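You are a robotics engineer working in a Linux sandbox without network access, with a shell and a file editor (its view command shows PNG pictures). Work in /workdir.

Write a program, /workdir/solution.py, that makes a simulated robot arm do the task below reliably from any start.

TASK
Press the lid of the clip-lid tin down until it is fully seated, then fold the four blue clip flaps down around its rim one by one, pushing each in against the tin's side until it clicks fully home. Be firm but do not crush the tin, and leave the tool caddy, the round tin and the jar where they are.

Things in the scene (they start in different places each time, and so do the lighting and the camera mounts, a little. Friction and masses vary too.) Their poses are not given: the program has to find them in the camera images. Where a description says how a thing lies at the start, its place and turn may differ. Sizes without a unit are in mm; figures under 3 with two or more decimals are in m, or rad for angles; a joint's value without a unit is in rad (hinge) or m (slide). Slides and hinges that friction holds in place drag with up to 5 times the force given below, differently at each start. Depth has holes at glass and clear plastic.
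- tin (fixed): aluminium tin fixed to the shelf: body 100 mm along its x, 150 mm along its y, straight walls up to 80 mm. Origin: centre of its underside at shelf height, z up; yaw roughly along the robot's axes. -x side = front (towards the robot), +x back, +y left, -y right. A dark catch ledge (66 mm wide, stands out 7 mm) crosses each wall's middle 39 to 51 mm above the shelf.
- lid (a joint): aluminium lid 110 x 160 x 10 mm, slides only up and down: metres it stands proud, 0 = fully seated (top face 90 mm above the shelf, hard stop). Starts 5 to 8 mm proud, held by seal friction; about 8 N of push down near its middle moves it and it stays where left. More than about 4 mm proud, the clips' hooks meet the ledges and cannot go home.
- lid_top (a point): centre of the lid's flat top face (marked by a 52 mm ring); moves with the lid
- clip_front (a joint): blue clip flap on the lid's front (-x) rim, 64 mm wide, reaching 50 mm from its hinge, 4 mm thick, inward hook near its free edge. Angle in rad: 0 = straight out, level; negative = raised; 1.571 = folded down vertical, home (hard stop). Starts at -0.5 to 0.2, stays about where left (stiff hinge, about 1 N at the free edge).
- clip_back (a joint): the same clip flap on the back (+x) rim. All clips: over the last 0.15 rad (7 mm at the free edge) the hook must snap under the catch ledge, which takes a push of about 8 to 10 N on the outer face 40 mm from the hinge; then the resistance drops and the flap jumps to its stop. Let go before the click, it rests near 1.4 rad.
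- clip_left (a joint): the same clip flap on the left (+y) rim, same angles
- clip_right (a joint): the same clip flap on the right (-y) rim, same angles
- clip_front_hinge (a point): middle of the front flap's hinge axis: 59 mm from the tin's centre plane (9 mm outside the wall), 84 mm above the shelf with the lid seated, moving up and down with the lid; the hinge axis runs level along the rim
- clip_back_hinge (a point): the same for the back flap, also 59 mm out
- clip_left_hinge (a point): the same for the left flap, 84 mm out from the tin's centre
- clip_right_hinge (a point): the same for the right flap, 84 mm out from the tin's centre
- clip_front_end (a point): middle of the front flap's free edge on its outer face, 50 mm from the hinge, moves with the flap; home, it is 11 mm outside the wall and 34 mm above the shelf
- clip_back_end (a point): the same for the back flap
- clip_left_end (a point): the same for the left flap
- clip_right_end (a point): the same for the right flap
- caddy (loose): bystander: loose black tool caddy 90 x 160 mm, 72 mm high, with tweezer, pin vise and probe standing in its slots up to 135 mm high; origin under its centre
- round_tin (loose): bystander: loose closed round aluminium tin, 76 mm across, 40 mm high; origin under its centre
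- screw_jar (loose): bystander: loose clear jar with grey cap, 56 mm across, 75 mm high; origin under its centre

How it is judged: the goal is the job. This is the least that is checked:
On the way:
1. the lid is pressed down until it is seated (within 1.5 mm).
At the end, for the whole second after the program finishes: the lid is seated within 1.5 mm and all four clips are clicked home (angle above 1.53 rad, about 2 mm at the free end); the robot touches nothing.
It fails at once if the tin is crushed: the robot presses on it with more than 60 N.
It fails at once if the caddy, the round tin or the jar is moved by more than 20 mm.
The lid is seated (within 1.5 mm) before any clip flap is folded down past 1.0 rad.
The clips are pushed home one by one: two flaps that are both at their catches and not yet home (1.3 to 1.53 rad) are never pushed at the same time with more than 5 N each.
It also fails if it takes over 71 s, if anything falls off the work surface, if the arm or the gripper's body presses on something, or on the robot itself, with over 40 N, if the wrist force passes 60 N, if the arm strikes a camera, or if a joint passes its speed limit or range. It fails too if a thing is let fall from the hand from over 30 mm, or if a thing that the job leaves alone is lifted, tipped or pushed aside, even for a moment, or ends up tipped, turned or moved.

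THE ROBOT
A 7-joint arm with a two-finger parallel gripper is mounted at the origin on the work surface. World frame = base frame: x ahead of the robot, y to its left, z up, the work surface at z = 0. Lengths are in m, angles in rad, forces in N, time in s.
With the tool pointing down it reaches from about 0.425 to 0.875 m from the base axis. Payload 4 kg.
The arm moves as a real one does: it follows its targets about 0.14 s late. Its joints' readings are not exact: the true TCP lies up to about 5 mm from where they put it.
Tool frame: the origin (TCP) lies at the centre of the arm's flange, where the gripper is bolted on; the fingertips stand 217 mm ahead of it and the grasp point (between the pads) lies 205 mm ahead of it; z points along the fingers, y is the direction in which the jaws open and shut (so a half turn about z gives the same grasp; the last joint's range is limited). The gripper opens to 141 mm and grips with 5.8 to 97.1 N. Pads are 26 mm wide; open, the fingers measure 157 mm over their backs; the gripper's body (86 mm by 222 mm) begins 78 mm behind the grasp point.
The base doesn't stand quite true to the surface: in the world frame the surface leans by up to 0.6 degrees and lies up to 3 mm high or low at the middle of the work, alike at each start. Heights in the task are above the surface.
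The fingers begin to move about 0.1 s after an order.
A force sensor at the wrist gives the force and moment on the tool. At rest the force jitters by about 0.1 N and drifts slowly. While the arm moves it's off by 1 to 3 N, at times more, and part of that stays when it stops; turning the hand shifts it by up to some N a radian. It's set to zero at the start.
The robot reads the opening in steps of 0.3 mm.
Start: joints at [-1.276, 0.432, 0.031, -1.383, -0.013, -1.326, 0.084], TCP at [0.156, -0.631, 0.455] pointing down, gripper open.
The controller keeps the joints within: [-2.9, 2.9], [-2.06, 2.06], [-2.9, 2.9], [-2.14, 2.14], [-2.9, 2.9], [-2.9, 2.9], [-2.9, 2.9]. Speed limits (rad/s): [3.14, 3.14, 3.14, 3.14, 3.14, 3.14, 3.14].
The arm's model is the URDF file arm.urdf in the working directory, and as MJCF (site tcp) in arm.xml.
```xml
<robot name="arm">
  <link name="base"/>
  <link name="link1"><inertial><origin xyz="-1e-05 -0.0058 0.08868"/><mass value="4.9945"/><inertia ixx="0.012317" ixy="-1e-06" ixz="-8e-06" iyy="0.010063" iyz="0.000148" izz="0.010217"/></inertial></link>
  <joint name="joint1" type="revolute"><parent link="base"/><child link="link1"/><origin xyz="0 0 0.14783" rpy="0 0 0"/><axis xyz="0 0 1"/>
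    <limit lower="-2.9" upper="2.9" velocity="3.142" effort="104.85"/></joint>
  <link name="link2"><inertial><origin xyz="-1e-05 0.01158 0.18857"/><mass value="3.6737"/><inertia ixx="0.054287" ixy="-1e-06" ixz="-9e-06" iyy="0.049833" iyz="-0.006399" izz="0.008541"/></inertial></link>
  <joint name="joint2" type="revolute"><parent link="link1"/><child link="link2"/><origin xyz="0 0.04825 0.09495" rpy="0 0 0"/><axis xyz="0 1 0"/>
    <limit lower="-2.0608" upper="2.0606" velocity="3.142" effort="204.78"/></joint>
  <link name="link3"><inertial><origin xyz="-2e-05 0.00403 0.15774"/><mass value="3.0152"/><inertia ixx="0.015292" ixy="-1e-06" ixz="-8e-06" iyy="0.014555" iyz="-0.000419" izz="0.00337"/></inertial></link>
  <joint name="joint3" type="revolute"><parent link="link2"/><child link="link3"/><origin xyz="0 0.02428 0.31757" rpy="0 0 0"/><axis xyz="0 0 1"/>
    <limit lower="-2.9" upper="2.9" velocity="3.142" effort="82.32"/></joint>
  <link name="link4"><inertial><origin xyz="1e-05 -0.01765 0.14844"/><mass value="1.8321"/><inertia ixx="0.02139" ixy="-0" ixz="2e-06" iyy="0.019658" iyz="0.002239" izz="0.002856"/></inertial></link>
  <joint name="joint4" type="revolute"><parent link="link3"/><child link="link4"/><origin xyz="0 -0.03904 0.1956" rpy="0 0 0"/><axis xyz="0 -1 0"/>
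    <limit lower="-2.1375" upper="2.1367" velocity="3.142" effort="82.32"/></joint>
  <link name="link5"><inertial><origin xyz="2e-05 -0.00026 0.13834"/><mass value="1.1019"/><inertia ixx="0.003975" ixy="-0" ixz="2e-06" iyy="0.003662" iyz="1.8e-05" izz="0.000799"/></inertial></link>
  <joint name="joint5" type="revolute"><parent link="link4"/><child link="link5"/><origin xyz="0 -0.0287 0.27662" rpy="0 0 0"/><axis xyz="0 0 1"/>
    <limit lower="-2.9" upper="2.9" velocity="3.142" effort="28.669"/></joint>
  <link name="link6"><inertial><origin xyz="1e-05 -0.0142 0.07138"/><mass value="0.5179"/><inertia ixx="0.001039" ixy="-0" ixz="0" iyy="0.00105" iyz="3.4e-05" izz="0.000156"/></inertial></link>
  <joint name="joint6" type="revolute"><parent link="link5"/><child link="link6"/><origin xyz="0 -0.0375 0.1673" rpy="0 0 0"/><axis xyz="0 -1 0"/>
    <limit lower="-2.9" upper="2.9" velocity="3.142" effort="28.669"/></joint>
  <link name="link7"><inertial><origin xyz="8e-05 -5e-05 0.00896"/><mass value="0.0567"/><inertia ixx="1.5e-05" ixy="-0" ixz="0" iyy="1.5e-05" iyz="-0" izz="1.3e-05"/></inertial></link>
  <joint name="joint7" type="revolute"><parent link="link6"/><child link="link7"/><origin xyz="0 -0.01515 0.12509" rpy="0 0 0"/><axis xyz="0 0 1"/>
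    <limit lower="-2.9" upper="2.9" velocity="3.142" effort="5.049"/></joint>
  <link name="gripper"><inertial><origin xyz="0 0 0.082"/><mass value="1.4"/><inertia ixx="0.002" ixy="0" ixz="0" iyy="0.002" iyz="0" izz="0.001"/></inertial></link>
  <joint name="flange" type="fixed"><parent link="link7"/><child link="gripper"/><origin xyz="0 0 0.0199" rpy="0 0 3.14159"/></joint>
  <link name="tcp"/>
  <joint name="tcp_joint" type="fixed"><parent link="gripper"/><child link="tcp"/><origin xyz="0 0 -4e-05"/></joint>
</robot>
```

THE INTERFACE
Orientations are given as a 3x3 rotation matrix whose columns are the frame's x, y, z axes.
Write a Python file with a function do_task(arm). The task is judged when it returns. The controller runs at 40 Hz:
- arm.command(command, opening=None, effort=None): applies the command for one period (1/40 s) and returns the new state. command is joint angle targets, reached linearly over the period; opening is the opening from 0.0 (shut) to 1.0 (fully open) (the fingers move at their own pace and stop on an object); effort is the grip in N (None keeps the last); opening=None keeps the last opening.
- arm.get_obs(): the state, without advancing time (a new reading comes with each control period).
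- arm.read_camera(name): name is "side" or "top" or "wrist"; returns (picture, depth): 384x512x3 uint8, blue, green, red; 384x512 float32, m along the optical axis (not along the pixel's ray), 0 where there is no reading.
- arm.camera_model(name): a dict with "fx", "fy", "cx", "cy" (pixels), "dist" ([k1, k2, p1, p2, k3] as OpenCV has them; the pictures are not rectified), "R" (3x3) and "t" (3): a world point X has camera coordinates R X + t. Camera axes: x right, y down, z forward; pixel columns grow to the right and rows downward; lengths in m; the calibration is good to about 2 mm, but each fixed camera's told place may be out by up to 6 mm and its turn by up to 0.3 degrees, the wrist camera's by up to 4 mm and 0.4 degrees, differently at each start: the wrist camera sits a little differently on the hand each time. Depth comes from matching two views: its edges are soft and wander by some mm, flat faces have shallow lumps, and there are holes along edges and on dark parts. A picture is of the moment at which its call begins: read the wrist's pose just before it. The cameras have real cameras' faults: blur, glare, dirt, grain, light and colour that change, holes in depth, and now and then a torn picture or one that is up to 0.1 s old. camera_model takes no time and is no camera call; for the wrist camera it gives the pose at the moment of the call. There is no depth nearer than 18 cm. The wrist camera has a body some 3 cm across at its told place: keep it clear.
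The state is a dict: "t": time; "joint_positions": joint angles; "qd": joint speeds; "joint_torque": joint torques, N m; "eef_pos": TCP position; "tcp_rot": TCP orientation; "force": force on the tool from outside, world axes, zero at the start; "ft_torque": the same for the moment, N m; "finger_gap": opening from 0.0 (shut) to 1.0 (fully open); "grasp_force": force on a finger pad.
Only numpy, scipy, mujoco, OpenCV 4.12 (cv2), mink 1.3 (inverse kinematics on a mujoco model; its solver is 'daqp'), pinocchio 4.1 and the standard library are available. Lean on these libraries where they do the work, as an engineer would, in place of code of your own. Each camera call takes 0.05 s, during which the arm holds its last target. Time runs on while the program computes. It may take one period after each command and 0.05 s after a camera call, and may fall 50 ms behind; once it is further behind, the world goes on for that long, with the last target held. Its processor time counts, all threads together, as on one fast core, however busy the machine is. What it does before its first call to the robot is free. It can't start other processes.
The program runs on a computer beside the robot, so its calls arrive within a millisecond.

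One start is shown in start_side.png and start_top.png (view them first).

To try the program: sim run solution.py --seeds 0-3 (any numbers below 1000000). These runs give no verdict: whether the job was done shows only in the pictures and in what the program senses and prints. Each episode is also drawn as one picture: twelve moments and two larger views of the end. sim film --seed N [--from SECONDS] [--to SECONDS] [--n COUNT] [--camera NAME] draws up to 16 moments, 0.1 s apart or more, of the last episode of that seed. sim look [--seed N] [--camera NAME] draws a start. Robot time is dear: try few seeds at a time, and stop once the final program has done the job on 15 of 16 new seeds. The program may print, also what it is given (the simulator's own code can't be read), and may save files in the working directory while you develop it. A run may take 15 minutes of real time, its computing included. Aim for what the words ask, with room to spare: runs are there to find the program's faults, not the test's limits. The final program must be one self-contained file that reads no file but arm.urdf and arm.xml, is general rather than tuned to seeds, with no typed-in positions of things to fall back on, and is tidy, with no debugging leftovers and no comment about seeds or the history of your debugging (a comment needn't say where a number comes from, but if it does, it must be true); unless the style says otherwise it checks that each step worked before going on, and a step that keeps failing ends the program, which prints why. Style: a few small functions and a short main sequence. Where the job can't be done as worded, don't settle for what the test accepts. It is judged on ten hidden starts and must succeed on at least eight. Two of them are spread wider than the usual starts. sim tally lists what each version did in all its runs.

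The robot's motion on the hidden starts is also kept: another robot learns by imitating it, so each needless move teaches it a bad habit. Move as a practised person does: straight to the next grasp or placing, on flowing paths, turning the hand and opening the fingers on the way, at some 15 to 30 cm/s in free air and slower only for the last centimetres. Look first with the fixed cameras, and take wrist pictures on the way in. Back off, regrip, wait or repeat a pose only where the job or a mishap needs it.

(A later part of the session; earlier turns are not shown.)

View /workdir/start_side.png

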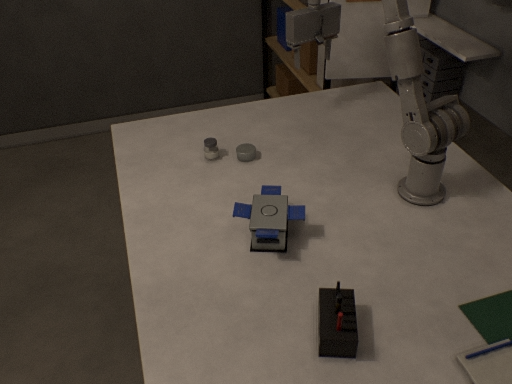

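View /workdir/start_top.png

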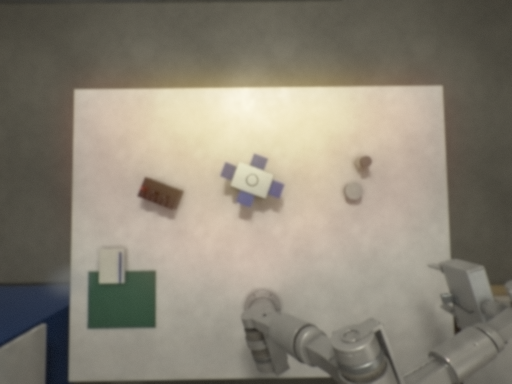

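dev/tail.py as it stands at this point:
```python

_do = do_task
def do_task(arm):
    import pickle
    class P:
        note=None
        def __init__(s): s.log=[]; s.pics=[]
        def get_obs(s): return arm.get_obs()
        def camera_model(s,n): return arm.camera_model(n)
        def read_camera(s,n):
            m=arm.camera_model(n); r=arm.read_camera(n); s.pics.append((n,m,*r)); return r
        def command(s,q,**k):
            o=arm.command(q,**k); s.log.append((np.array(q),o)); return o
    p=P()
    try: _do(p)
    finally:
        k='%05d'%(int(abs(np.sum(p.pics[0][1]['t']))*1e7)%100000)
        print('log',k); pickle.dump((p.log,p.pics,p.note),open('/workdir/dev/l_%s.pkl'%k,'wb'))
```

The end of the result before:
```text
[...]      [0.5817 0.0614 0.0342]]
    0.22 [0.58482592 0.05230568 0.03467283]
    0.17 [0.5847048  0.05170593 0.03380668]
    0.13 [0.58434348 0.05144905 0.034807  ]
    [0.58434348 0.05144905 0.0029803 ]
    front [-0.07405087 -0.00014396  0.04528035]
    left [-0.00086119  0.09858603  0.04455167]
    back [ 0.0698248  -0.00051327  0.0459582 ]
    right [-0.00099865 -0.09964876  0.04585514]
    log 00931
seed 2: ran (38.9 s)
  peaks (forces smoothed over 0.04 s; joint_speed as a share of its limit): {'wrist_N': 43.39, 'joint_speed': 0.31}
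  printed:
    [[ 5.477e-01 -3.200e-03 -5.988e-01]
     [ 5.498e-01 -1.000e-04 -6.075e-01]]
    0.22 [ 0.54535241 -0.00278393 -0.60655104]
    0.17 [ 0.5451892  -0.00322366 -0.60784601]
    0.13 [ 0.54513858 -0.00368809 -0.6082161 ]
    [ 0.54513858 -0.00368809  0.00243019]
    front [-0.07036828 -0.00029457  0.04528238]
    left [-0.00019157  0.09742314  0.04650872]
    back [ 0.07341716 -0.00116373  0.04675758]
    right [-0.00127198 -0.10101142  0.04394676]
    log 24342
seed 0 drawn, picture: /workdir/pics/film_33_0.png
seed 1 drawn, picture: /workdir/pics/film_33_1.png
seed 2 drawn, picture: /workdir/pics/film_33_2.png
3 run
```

```bash
cd /workdir; cat > dev/p.py <<'E'
import sys,pickle,numpy as np,mujoco,cv2
m=mujoco.MjModel.from_xml_path('arm.xml');d=mujoco.MjData(m)
def fk(q):
    d.qpos[:]=q;mujoco.mj_kinematics(m,d);return d.site_xpos[0]+.217*d.site_xmat[0].reshape(3,3)[:,2]
def load(k):
    log,pics,note=pickle.load(open('dev/l_%s.pkl'%k,'rb'))
    t=np.array([o['t'] for q,o in log]);F=np.array([o['force'] for q,o in log])
    P=np.array([o['eef_pos']+.217*o['tcp_rot'][:,2] for q,o in log]);C=np.array([fk(q) for q,o in log])
    if note is None:
        R=log[-1][1]['tcp_rot']@np.array([[0,-1,0],[-1,0,0],[0,0,-1.]]);y=np.arctan2(R[1,0],R[0,0]);R=np.array([[np.cos(y),-np.sin(y),0],[np.sin(y),np.cos(y),0],[0,0,1]]);o=P[np.argmax(F[:,2])]-[0,0,.09]
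    else:o,R=note
    return t,F@R,(P-o)@R*1e3,(C-o)@R*1e3,log,pics
def plot(t,Y,lo,hi,step,W=1900,H=260):
    im=np.full((H,W,3),255,np.uint8);X=lambda a:(a-t[0])/(t[-1]-t[0])*W;Z=lambda a:H-(a-lo)/(hi-lo)*H
    for g in np.arange(lo,hi,step):cv2.line(im,(0,int(Z(g))),(W,int(Z(g))),(220,)*3);cv2.putText(im,str(g),(0,int(Z(g))),0,.4,0)
    for g in range(int(t[0])+1,int(t[-1])+1):cv2.line(im,(int(X(g)),0),(int(X(g)),H),(220,)*3);cv2.putText(im,str(g),(int(X(g)),10),0,.4,0)
    for y,c in zip(Y.T,[(0,0,255),(0,150,0),(255,0,0),(0,0,0)]):cv2.polylines(im,[np.c_[X(t),Z(y)].astype(np.int32)],False,c,1,cv2.LINE_AA)
    return im
if __name__=='__main__':
    r=[];w=[]
    for k in sys.argv[1:]:
        t,F,P,C,log,pics=load(k);r+=[plot(t,F,-40,55,10),plot(t,np.c_[P,np.linalg.norm(np.gradient(P,t,axis=0),axis=1)],-150,350,50,H=200)]
        w.append(np.hstack(([p[2] for p in pics[2:]]+[pics[0][2]*0]*4)[:4]))
    cv2.imwrite('dev/a.png',np.vstack(r));cv2.imwrite('dev/b.png',np.vstack(w))
E
python3 dev/p.py 77781 00931 24342
```

View /workdir/dev/a.png

View /workdir/dev/b.png

View /workdir/pics/film_33_0.png

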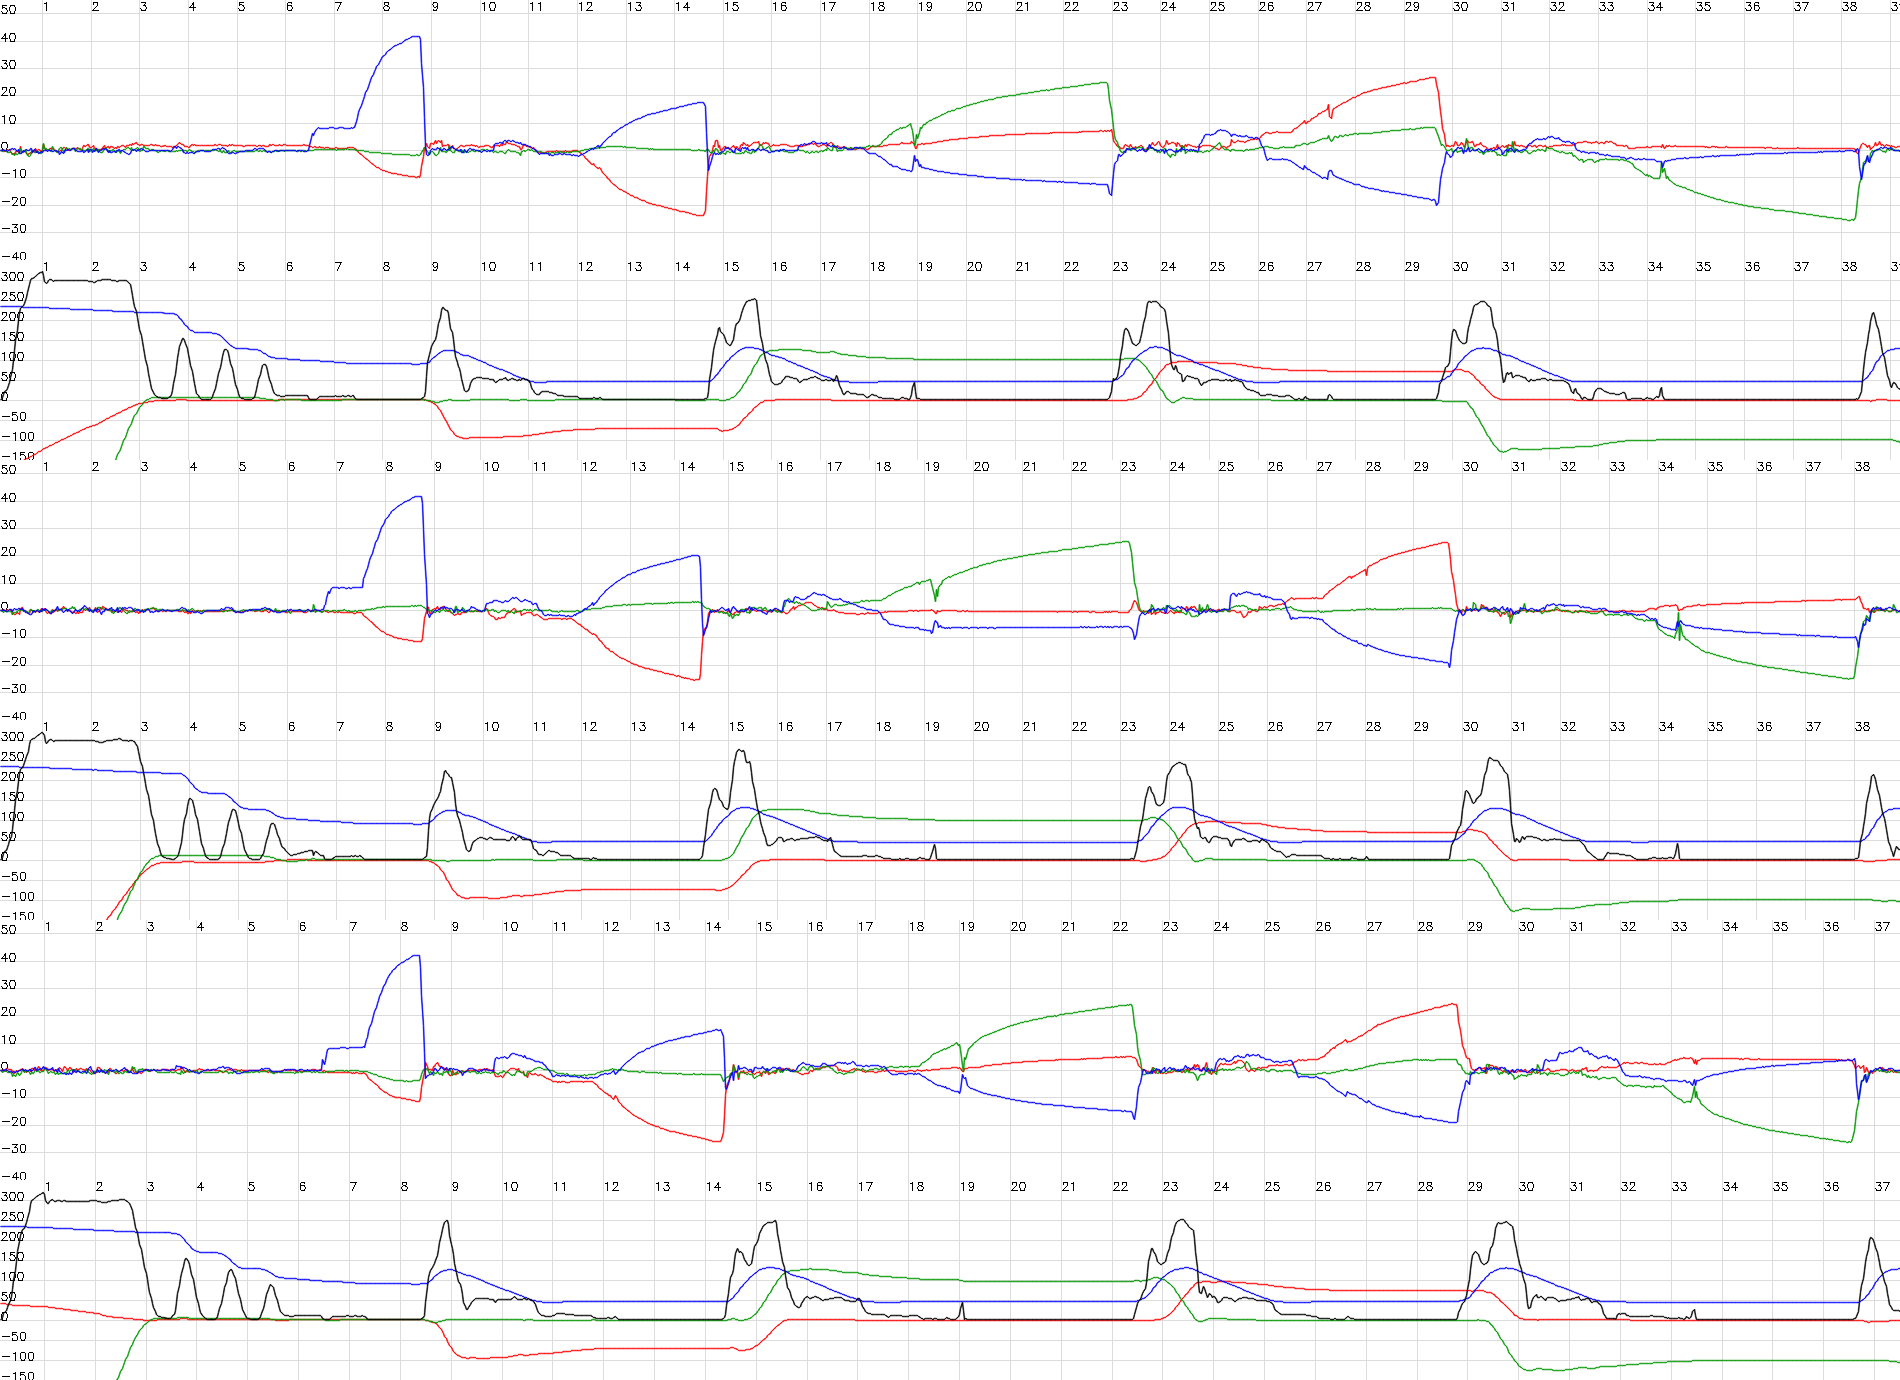

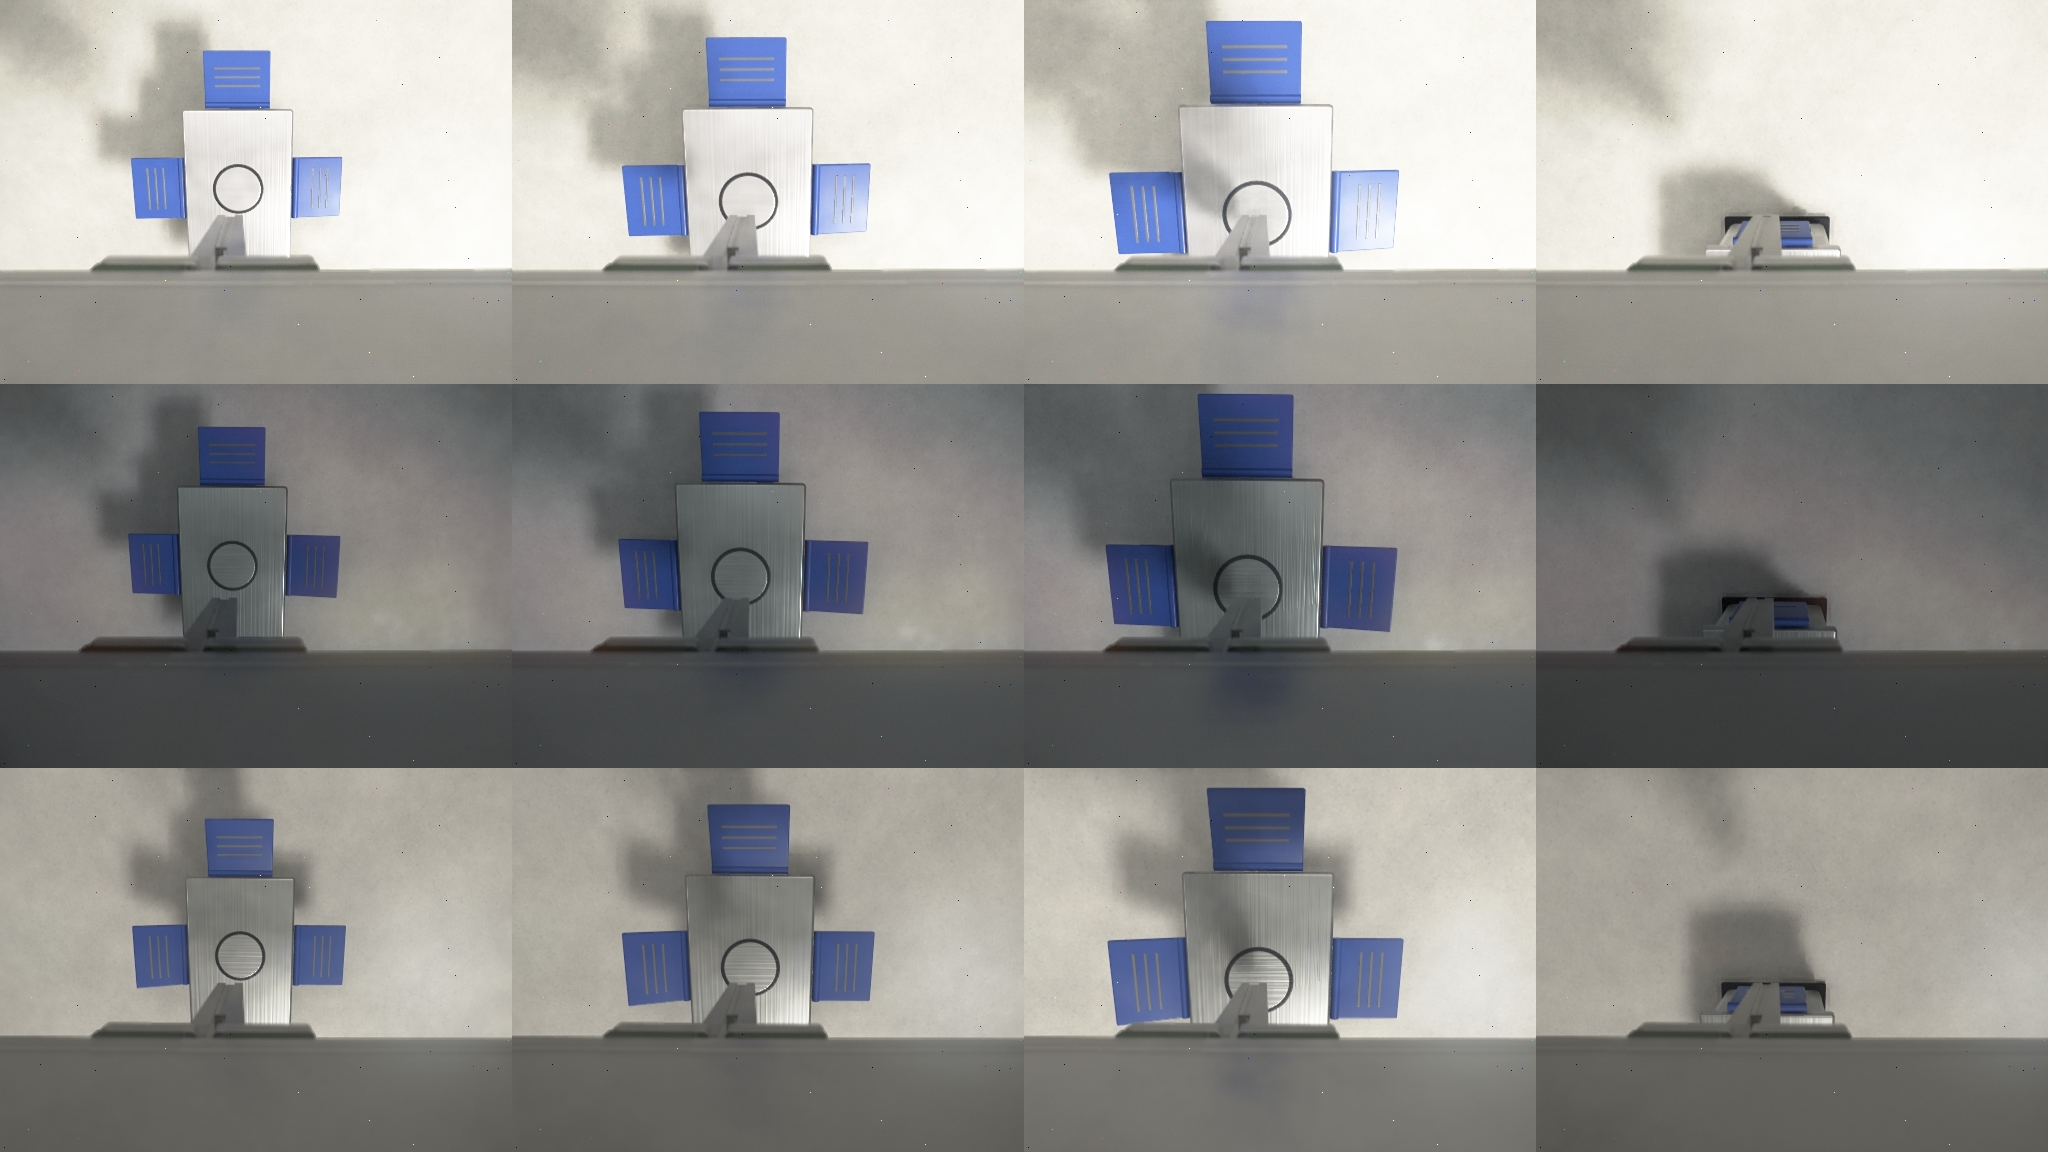

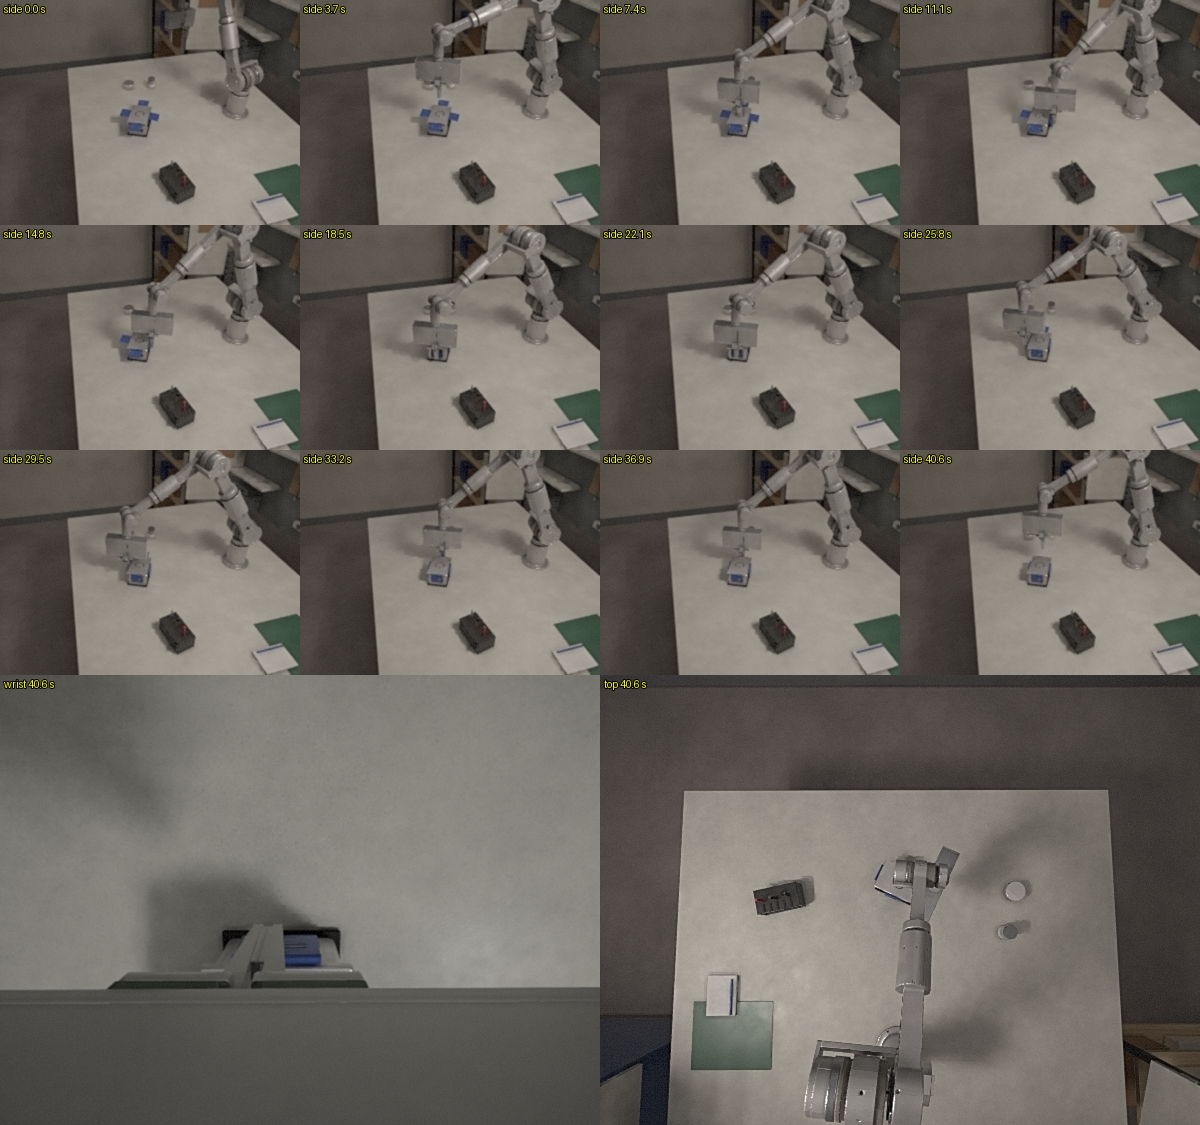

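```bash
cd /workdir; cat > dev/t3.py <<'E'
import sys;sys.path.insert(0,'dev')
from p import *
np.set_printoptions(precision=1,suppress=True,linewidth=150)
for k,segs in [('77781',[(6.3,9.0,4),(17.6,20.5,3),(22.7,23.3,2)]),('24342',[(32,34.6,3),(26,29,6)])]:
    t,F,P,C,log,pics=load(k)
    for a,b,n in segs:
        print(k)
        for i in np.flatnonzero((t>a)&(t<b))[::n]: print('%.2f'%t[i],F[i],P[i],C[i]-P[i])
    q=np.array([x for x,o in log]);print(np.round(q.min(0),2).tolist(),np.round(q.max(0),2).tolist(), np.sort(np.diff(t))[-6:].tolist(),t[0])
E
python3 dev/t3.py
```

```text
77781
6.33 [ 1.8 -0.3  0.1] [ 0.  -0.  99.6] [-0.   0.  -1.3]
6.42 [ 1.7 -0.2 -0.3] [ 0.  -0.  98.6] [-0.   0.  -1.3]
6.53 [ 1.6 -0.1  4.7] [ 0. -0. 98.] [-0.   0.  -1.7]
6.62 [1.1 0.4 7.8] [ 0. -0. 98.] [-0.   0.  -2.7]
6.72 [1.2 0.5 8.2] [ 0.  -0.  97.5] [-0.   0.  -3.1]
6.83 [1.1 0.3 8.1] [ 0.  -0.  96.5] [-0.   0.  -3.2]
6.92 [0.6 0.5 8.3] [ 0.  -0.  95.5] [-0.   0.  -3.2]
7.03 [1.  0.3 8. ] [ 0.  -0.  94.5] [-0.   0.  -3.2]
7.12 [0.7 0.3 8.4] [ 0.  -0.  93.5] [-0.   0.  -3.2]
7.22 [0.9 0.6 8.2] [ 0.   0.  92.5] [-0.  -0.  -3.2]
7.33 [1.1 0.5 8.1] [ 0.   0.  91.5] [-0.  -0.  -3.2]
7.42 [0.9 0.3 8.2] [ 0.   0.  90.5] [-0.  -0.  -3.2]
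7.53 [-0.9  0.1 15. ] [ 0.   0.  90.4] [-0.  -0.  -4.1]
7.62 [-2.5 -0.2 19.7] [ 0.1  0.  90.4] [-0.1 -0.  -5. ]
7.72 [-4.  -0.6 24.5] [ 0.1  0.  90.3] [-0.1 -0.  -5.9]
7.83 [-5.4 -0.7 28.8] [ 0.1  0.  90.2] [-0.1 -0.  -6.6]
7.92 [-6.6 -0.8 32.3] [ 0.1  0.  90.2] [-0.1 -0.  -7.1]
8.03 [-7.4 -1.1 34.7] [ 0.1  0.  90.1] [-0.1 -0.  -7.5]
8.12 [-8.  -1.2 36.6] [ 0.1  0.  90.1] [-0.1 -0.  -7.7]
8.22 [-8.4 -1.4 37.9] [ 0.1  0.  90.1] [-0.1 -0.  -7.9]
8.32 [-8.7 -1.6 38.9] [ 0.1  0.  90. ] [-0.1 -0.  -8.1]
8.43 [-9.  -1.5 39.8] [ 0.1  0.  90. ] [-0.1 -0.  -8.3]
8.53 [-9.5 -1.6 40.8] [ 0.1  0.  90. ] [-0.1 -0.  -8.5]
8.62 [-9.6 -1.7 41.7] [ 0.1  0.  90. ] [-0.1 -0.  -8.2]
8.72 [-9.7 -1.6 41.8] [ 0.1  0.  90. ] [-0.4 -0.  -2.8]
8.82 [-2.3  0.4 22.9] [ 0.   0.  90.2] [-2.7 -0.   8.2]
8.93 [ 1.4 -0.3 -2. ] [-1.8 -1.1 92.6] [-8.3  1.1 18. ]
77781
17.62 [0.7 0.9 0.4] [ -1.1 111.6  44.8] [ 1.1 -1.8  1.2]
17.70 [0.5 0.7 1. ] [ -1.1 110.4  44.4] [ 1.1 -1.4  1.6]
17.77 [0.7 1.  0.8] [ -1.  109.4  44. ] [ 1.  -1.1  2. ]
17.85 [0.8 1.2 0.8] [ -0.9 108.5  43.6] [ 0.9 -1.   2.4]
17.93 [ 0.7  1.3 -0.1] [ -0.8 107.6  43.4] [ 0.8 -0.8  2.6]
18.00 [ 0.8  1.7 -0.9] [ -0.6 107.2  43.6] [ 0.6 -1.2  2.4]
18.07 [ 1.4  1.8 -1. ] [ -0.3 106.6  44.2] [ 0.3 -1.3  1.8]
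18.15 [ 1.5  1.5 -1.3] [ -0.1 105.9  44.8] [ 0.1 -1.4  1.2]
18.23 [ 1.6  2.2 -2.2] [ -0.  105.4  45.2] [ 0.  -1.7  0.8]
18.30 [ 1.9  3.7 -3.1] [ -0.  105.1  45.4] [ 0.  -2.1  0.6]
18.38 [ 2.   4.9 -4.3] [ -0.  104.8  45.5] [ 0.  -2.6  0.5]
18.45 [ 2.1  5.8 -5.2] [ -0.  104.6  45.5] [ 0.  -3.1  0.5]
18.52 [ 2.2  7.1 -5.8] [ -0.1 104.3  45.5] [ 0.1 -3.5  0.5]
18.60 [ 2.2  7.8 -6.1] [ -0.1 104.2  45.5] [ 0.1 -4.   0.5]
18.68 [ 2.8  8.  -7. ] [ -0.1 104.   45.4] [ 0.1 -4.4  0.6]
18.75 [ 2.6  8.5 -7.1] [ -0.1 103.6  45.4] [ 0.1 -4.7  0.6]
18.82 [ 2.6  9.4 -7.5] [ -0.1 103.5  45.4] [ 0.1 -5.1  0.6]
18.90 [ 2.8  7.2 -6.9] [ -0.2 102.7  45.3] [ 0.2 -5.   0.7]
18.98 [ 0.8  5.7 -3.1] [ -0.1 100.5  45.6] [ 0.1 -3.4  0.4]
19.05 [ 2.2  8.4 -5.1] [ -0.2 100.4  45.7] [ 0.2 -4.1  0.3]
19.12 [ 2.3  9.4 -6.1] [ -0.2 100.4  45.7] [ 0.2 -4.7  0.3]
19.20 [ 2.5 10.4 -6.6] [ -0.2 100.4  45.7] [ 0.2 -5.2  0.3]
19.27 [ 2.7 11.1 -7. ] [ -0.2 100.4  45.7] [ 0.2 -5.8  0.3]
19.35 [ 3.  11.7 -7.4] [ -0.2 100.4  45.8] [ 0.2 -6.3  0.2]
19.43 [ 3.3 12.4 -7.5] [ -0.2 100.4  45.8] [ 0.2 -6.7  0.2]
19.50 [ 3.5 13.  -7.7] [ -0.2 100.4  45.8] [ 0.2 -7.2  0.2]
19.57 [ 3.8 13.7 -8. ] [ -0.2 100.4  45.8] [ 0.2 -7.6  0.2]
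19.65 [ 3.9 14.2 -8.1] [ -0.2 100.4  45.8] [ 0.2 -8.1  0.2]
19.73 [ 4.  14.7 -8.3] [ -0.2 100.4  45.8] [ 0.2 -8.4  0.2]
19.80 [ 4.1 15.3 -8.5] [ -0.2 100.4  45.9] [ 0.2 -8.8  0.1]
19.88 [ 4.3 15.5 -8.7] [ -0.2 100.4  45.9] [ 0.2 -9.2  0.1]
19.95 [ 4.4 16.  -8.8] [ -0.2 100.4  45.9] [ 0.2 -9.5  0.1]
20.02 [ 4.5 16.5 -9. ] [ -0.2 100.5  45.9] [ 0.2 -9.8  0.1]
20.10 [ 4.7 16.8 -9.1] [ -0.2 100.5  45.9] [  0.2 -10.2   0.1]
20.18 [ 4.9 17.3 -9.2] [ -0.2 100.5  45.9] [  0.2 -10.5   0.1]
20.25 [ 4.9 17.6 -9.4] [ -0.2 100.5  45.9] [  0.2 -10.7   0.1]
20.32 [ 5.1 18.  -9.6] [ -0.2 100.5  45.9] [  0.2 -11.    0.1]
20.40 [ 5.1 18.2 -9.7] [ -0.2 100.5  45.9] [  0.2 -11.2   0.1]
20.48 [ 5.3 18.6 -9.8] [ -0.2 100.5  46. ] [  0.2 -11.5   0. ]
77781
22.73 [  7.   24.6 -12.3] [ -0.2 100.5  46.1] [  0.2 -16.4  -0.1]
22.77 [  7.2  24.8 -12.4] [ -0.2 100.6  46.1] [  0.2 -16.   -0.1]
22.82 [  7.1  24.9 -12.4] [ -0.2 100.6  46.1] [  0.2 -14.1  -0. ]
22.88 [  7.1  24.9 -12.4] [ -0.2 100.6  46.1] [  0.2 -10.7   0.5]
22.93 [  7.2  22.1 -13.7] [ -0.2 100.6  46.2] [ 0.2 -6.1  2.1]
22.98 [  7.7  15.1 -16.6] [ -0.3 100.7  46.5] [ 0.3 -1.9  4.9]
23.02 [ 3.7  8.5 -8.6] [ -1.1 100.7  48.5] [1.1 1.7 7.4]
23.07 [ 2.5  4.1 -4.5] [ -1.7 100.6  50.9] [ 1.7  4.8 11.1]
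23.12 [ 1.3  1.4 -1.6] [ -2.  100.7  53.9] [ 2.   6.9 16.2]
23.18 [ 0.7 -0.5 -2.2] [ -2.  100.8  58.2] [ 2.   7.9 21.6]
23.23 [ 0.8 -0.4 -1. ] [ -1.5 101.8  64.9] [ 1.5  7.2 23.8]
23.27 [ 2.3  0.  -0.7] [ -0.5 103.4  73.3] [ 1.1  4.9 23. ]
[-1.27, 0.16, 0.03, -1.9, -0.02, -1.32, 0.09] [0.19, 0.66, 0.03, -1.38, -0.0, -0.83, 2.26] [0.025000000000005684, 0.025000000000005684, 0.025000000000005684, 0.07499999999999973, 0.07500000000000018, 0.07500000000000018] 0.125
24342
32.02 [ 2.1 -4.7  0.8] [   0.2 -113.9   45.3] [-0.2  6.1  0.7]
32.10 [ 2.7 -5.6 -1.6] [   0.1 -112.6   45. ] [-0.1  5.6  1. ]
32.17 [ 2.7 -5.5 -2.1] [   0.  -111.8   44.8] [-0.   5.5  1.2]
32.25 [ 2.7 -5.7 -2.3] [  -0.1 -111.1   44.7] [0.1 5.6 1.3]
32.33 [ 2.8 -5.4 -2.2] [  -0.2 -110.4   44.7] [0.2 5.7 1.3]
32.40 [ 2.8 -5.7 -2.3] [  -0.4 -109.7   44.6] [0.4 5.7 1.4]
32.48 [ 2.7 -5.9 -2.3] [  -0.5 -109.1   44.6] [0.5 5.8 1.4]
32.55 [ 2.2 -5.9 -2.6] [  -0.5 -108.3   44.5] [0.5 5.8 1.5]
32.62 [ 2.3 -6.2 -3. ] [  -0.6 -107.6   44.4] [0.6 5.8 1.6]
32.70 [ 2.2 -5.8 -2.8] [  -0.6 -106.9   44.4] [0.6 5.8 1.6]
32.77 [ 2.5 -5.7 -3.1] [  -0.7 -106.1   44.3] [0.7 5.9 1.7]
32.85 [ 2.1 -5.6 -3.2] [  -0.8 -105.4   44.3] [0.8 5.9 1.7]
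32.92 [ 2.9 -6.9 -3.6] [  -0.8 -104.9   44.2] [0.8 6.2 1.8]
33.00 [ 3.5 -8.1 -3.7] [  -0.8 -104.6   44.2] [0.8 6.5 1.8]
33.08 [ 3.9 -9.4 -3.7] [  -0.9 -104.2   44.1] [0.9 6.9 1.9]
33.15 [  4.1 -10.2  -3.9] [  -0.9 -104.    44. ] [0.9 7.2 2. ]
33.23 [  4.5 -11.3  -4. ] [  -0.9 -103.7   44. ] [0.9 7.5 2. ]
33.30 [  4.6 -11.2  -4.4] [  -0.9 -103.4   43.9] [0.9 7.7 2.1]
33.38 [  4.7 -11.8  -4.3] [  -0.9 -102.9   43.9] [0.9 7.8 2.1]
33.45 [ 2.5 -5.9 -3.2] [  -0.9 -101.6   43.9] [0.9 7.1 2.1]
33.52 [  3.6 -10.4  -3.7] [  -1.  -101.    43.9] [1.  7.2 2.1]
33.60 [  4.2 -12.3  -3.2] [  -1.  -101.    43.9] [1.  7.7 2.1]
33.67 [  4.4 -13.7  -2.7] [  -1.1 -101.    43.9] [1.1 8.2 2.1]
33.75 [  4.5 -14.7  -2.2] [  -1.1 -101.    43.9] [1.1 8.7 2.1]
33.83 [  4.4 -15.5  -1.6] [  -1.1 -101.    43.9] [1.1 9.1 2.1]
33.90 [  4.4 -16.2  -1.3] [  -1.1 -101.    43.9] [1.1 9.5 2.1]
33.98 [  4.5 -16.8  -1. ] [  -1.1 -101.    43.9] [1.1 9.8 2.1]
34.05 [  4.4 -17.2  -0.7] [  -1.1 -101.    43.9] [ 1.1 10.2  2.1]
34.12 [  4.3 -17.7  -0.4] [  -1.1 -101.    43.9] [ 1.1 10.5  2.1]
34.20 [  4.3 -18.2  -0.3] [  -1.2 -101.    43.9] [ 1.2 10.8  2.1]
34.27 [  4.3 -18.6  -0.1] [  -1.2 -101.    43.9] [ 1.2 11.1  2.1]
34.35 [  4.2 -19.1   0.3] [  -1.2 -101.    43.9] [ 1.2 11.4  2.1]
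34.42 [  4.2 -19.6   0.5] [  -1.2 -101.    43.9] [ 1.2 11.6  2.1]
34.50 [  4.2 -19.9   0.6] [  -1.2 -101.    43.9] [ 1.2 11.9  2.1]
34.58 [  4.1 -20.2   0.8] [  -1.2 -101.    43.9] [ 1.2 12.1  2.1]
24342
26.02 [ 4.  -1.4 -2.3] [75.8 -1.2 45.6] [-1.8  1.2  0.4]
26.18 [ 5.3 -0.7 -3.4] [75.3 -1.1 46.2] [-2.7  1.1 -0.2]
26.32 [ 7.7 -0.9 -5.8] [74.8 -1.  46.3] [-3.6  1.  -0.3]
26.48 [ 9.8 -0.2 -7.8] [74.5 -1.1 46.3] [-4.5  1.1 -0.3]
26.62 [10.3  0.5 -7.6] [74.2 -1.1 46.3] [-5.2  1.1 -0.3]
26.77 [11.5  0.4 -8.9] [73.5 -1.2 46.4] [-5.5  1.2 -0.4]
26.93 [ 13.    0.9 -10.7] [73.4 -1.2 46.4] [-6.3  1.2 -0.4]
27.07 [ 14.6   1.7 -11.8] [73.3 -1.2 46.5] [-7.   1.2 -0.5]
27.23 [ 16.6   2.4 -13.2] [73.3 -1.2 46.5] [-7.7  1.2 -0.5]
27.38 [ 17.6   2.7 -14.2] [73.3 -1.2 46.6] [-8.2  1.2 -0.6]
27.52 [ 18.8   3.  -15. ] [73.4 -1.2 46.6] [-8.7  1.2 -0.6]
27.68 [ 19.7   3.4 -15.6] [73.4 -1.2 46.6] [-9.1  1.2 -0.6]
27.82 [ 20.2   3.7 -16.2] [73.4 -1.2 46.7] [-9.4  1.2 -0.7]
27.98 [ 20.9   4.  -16.7] [73.4 -1.2 46.7] [-9.7  1.2 -0.7]
28.12 [ 21.7   3.9 -17.2] [73.4 -1.2 46.7] [-10.    1.2  -0.7]
28.27 [ 22.5   3.7 -17.7] [73.4 -1.2 46.7] [-10.3   1.2  -0.7]
28.43 [ 23.2   4.  -18.2] [73.4 -1.2 46.7] [-10.6   1.2  -0.7]
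28.57 [ 23.8   3.9 -18.6] [73.4 -1.2 46.8] [-10.9   1.2  -0.8]
28.73 [ 24.3   4.  -18.8] [73.4 -1.2 46.8] [-8.7  1.2 -0.5]
28.88 [12.   1.4 -9.9] [73.3 -1.6 48.5] [0.7 1.6 6. ]
[-1.27, 0.1, 0.03, -2.05, -0.02, -1.32, 0.09] [0.21, 0.53, 0.03, -1.39, -0.0, -0.77, 2.43] [0.025000000000005684, 0.025000000000005684, 0.025000000000005684, 0.07499999999999973, 0.07500000000000018, 0.07500000000000018] 0.125
```

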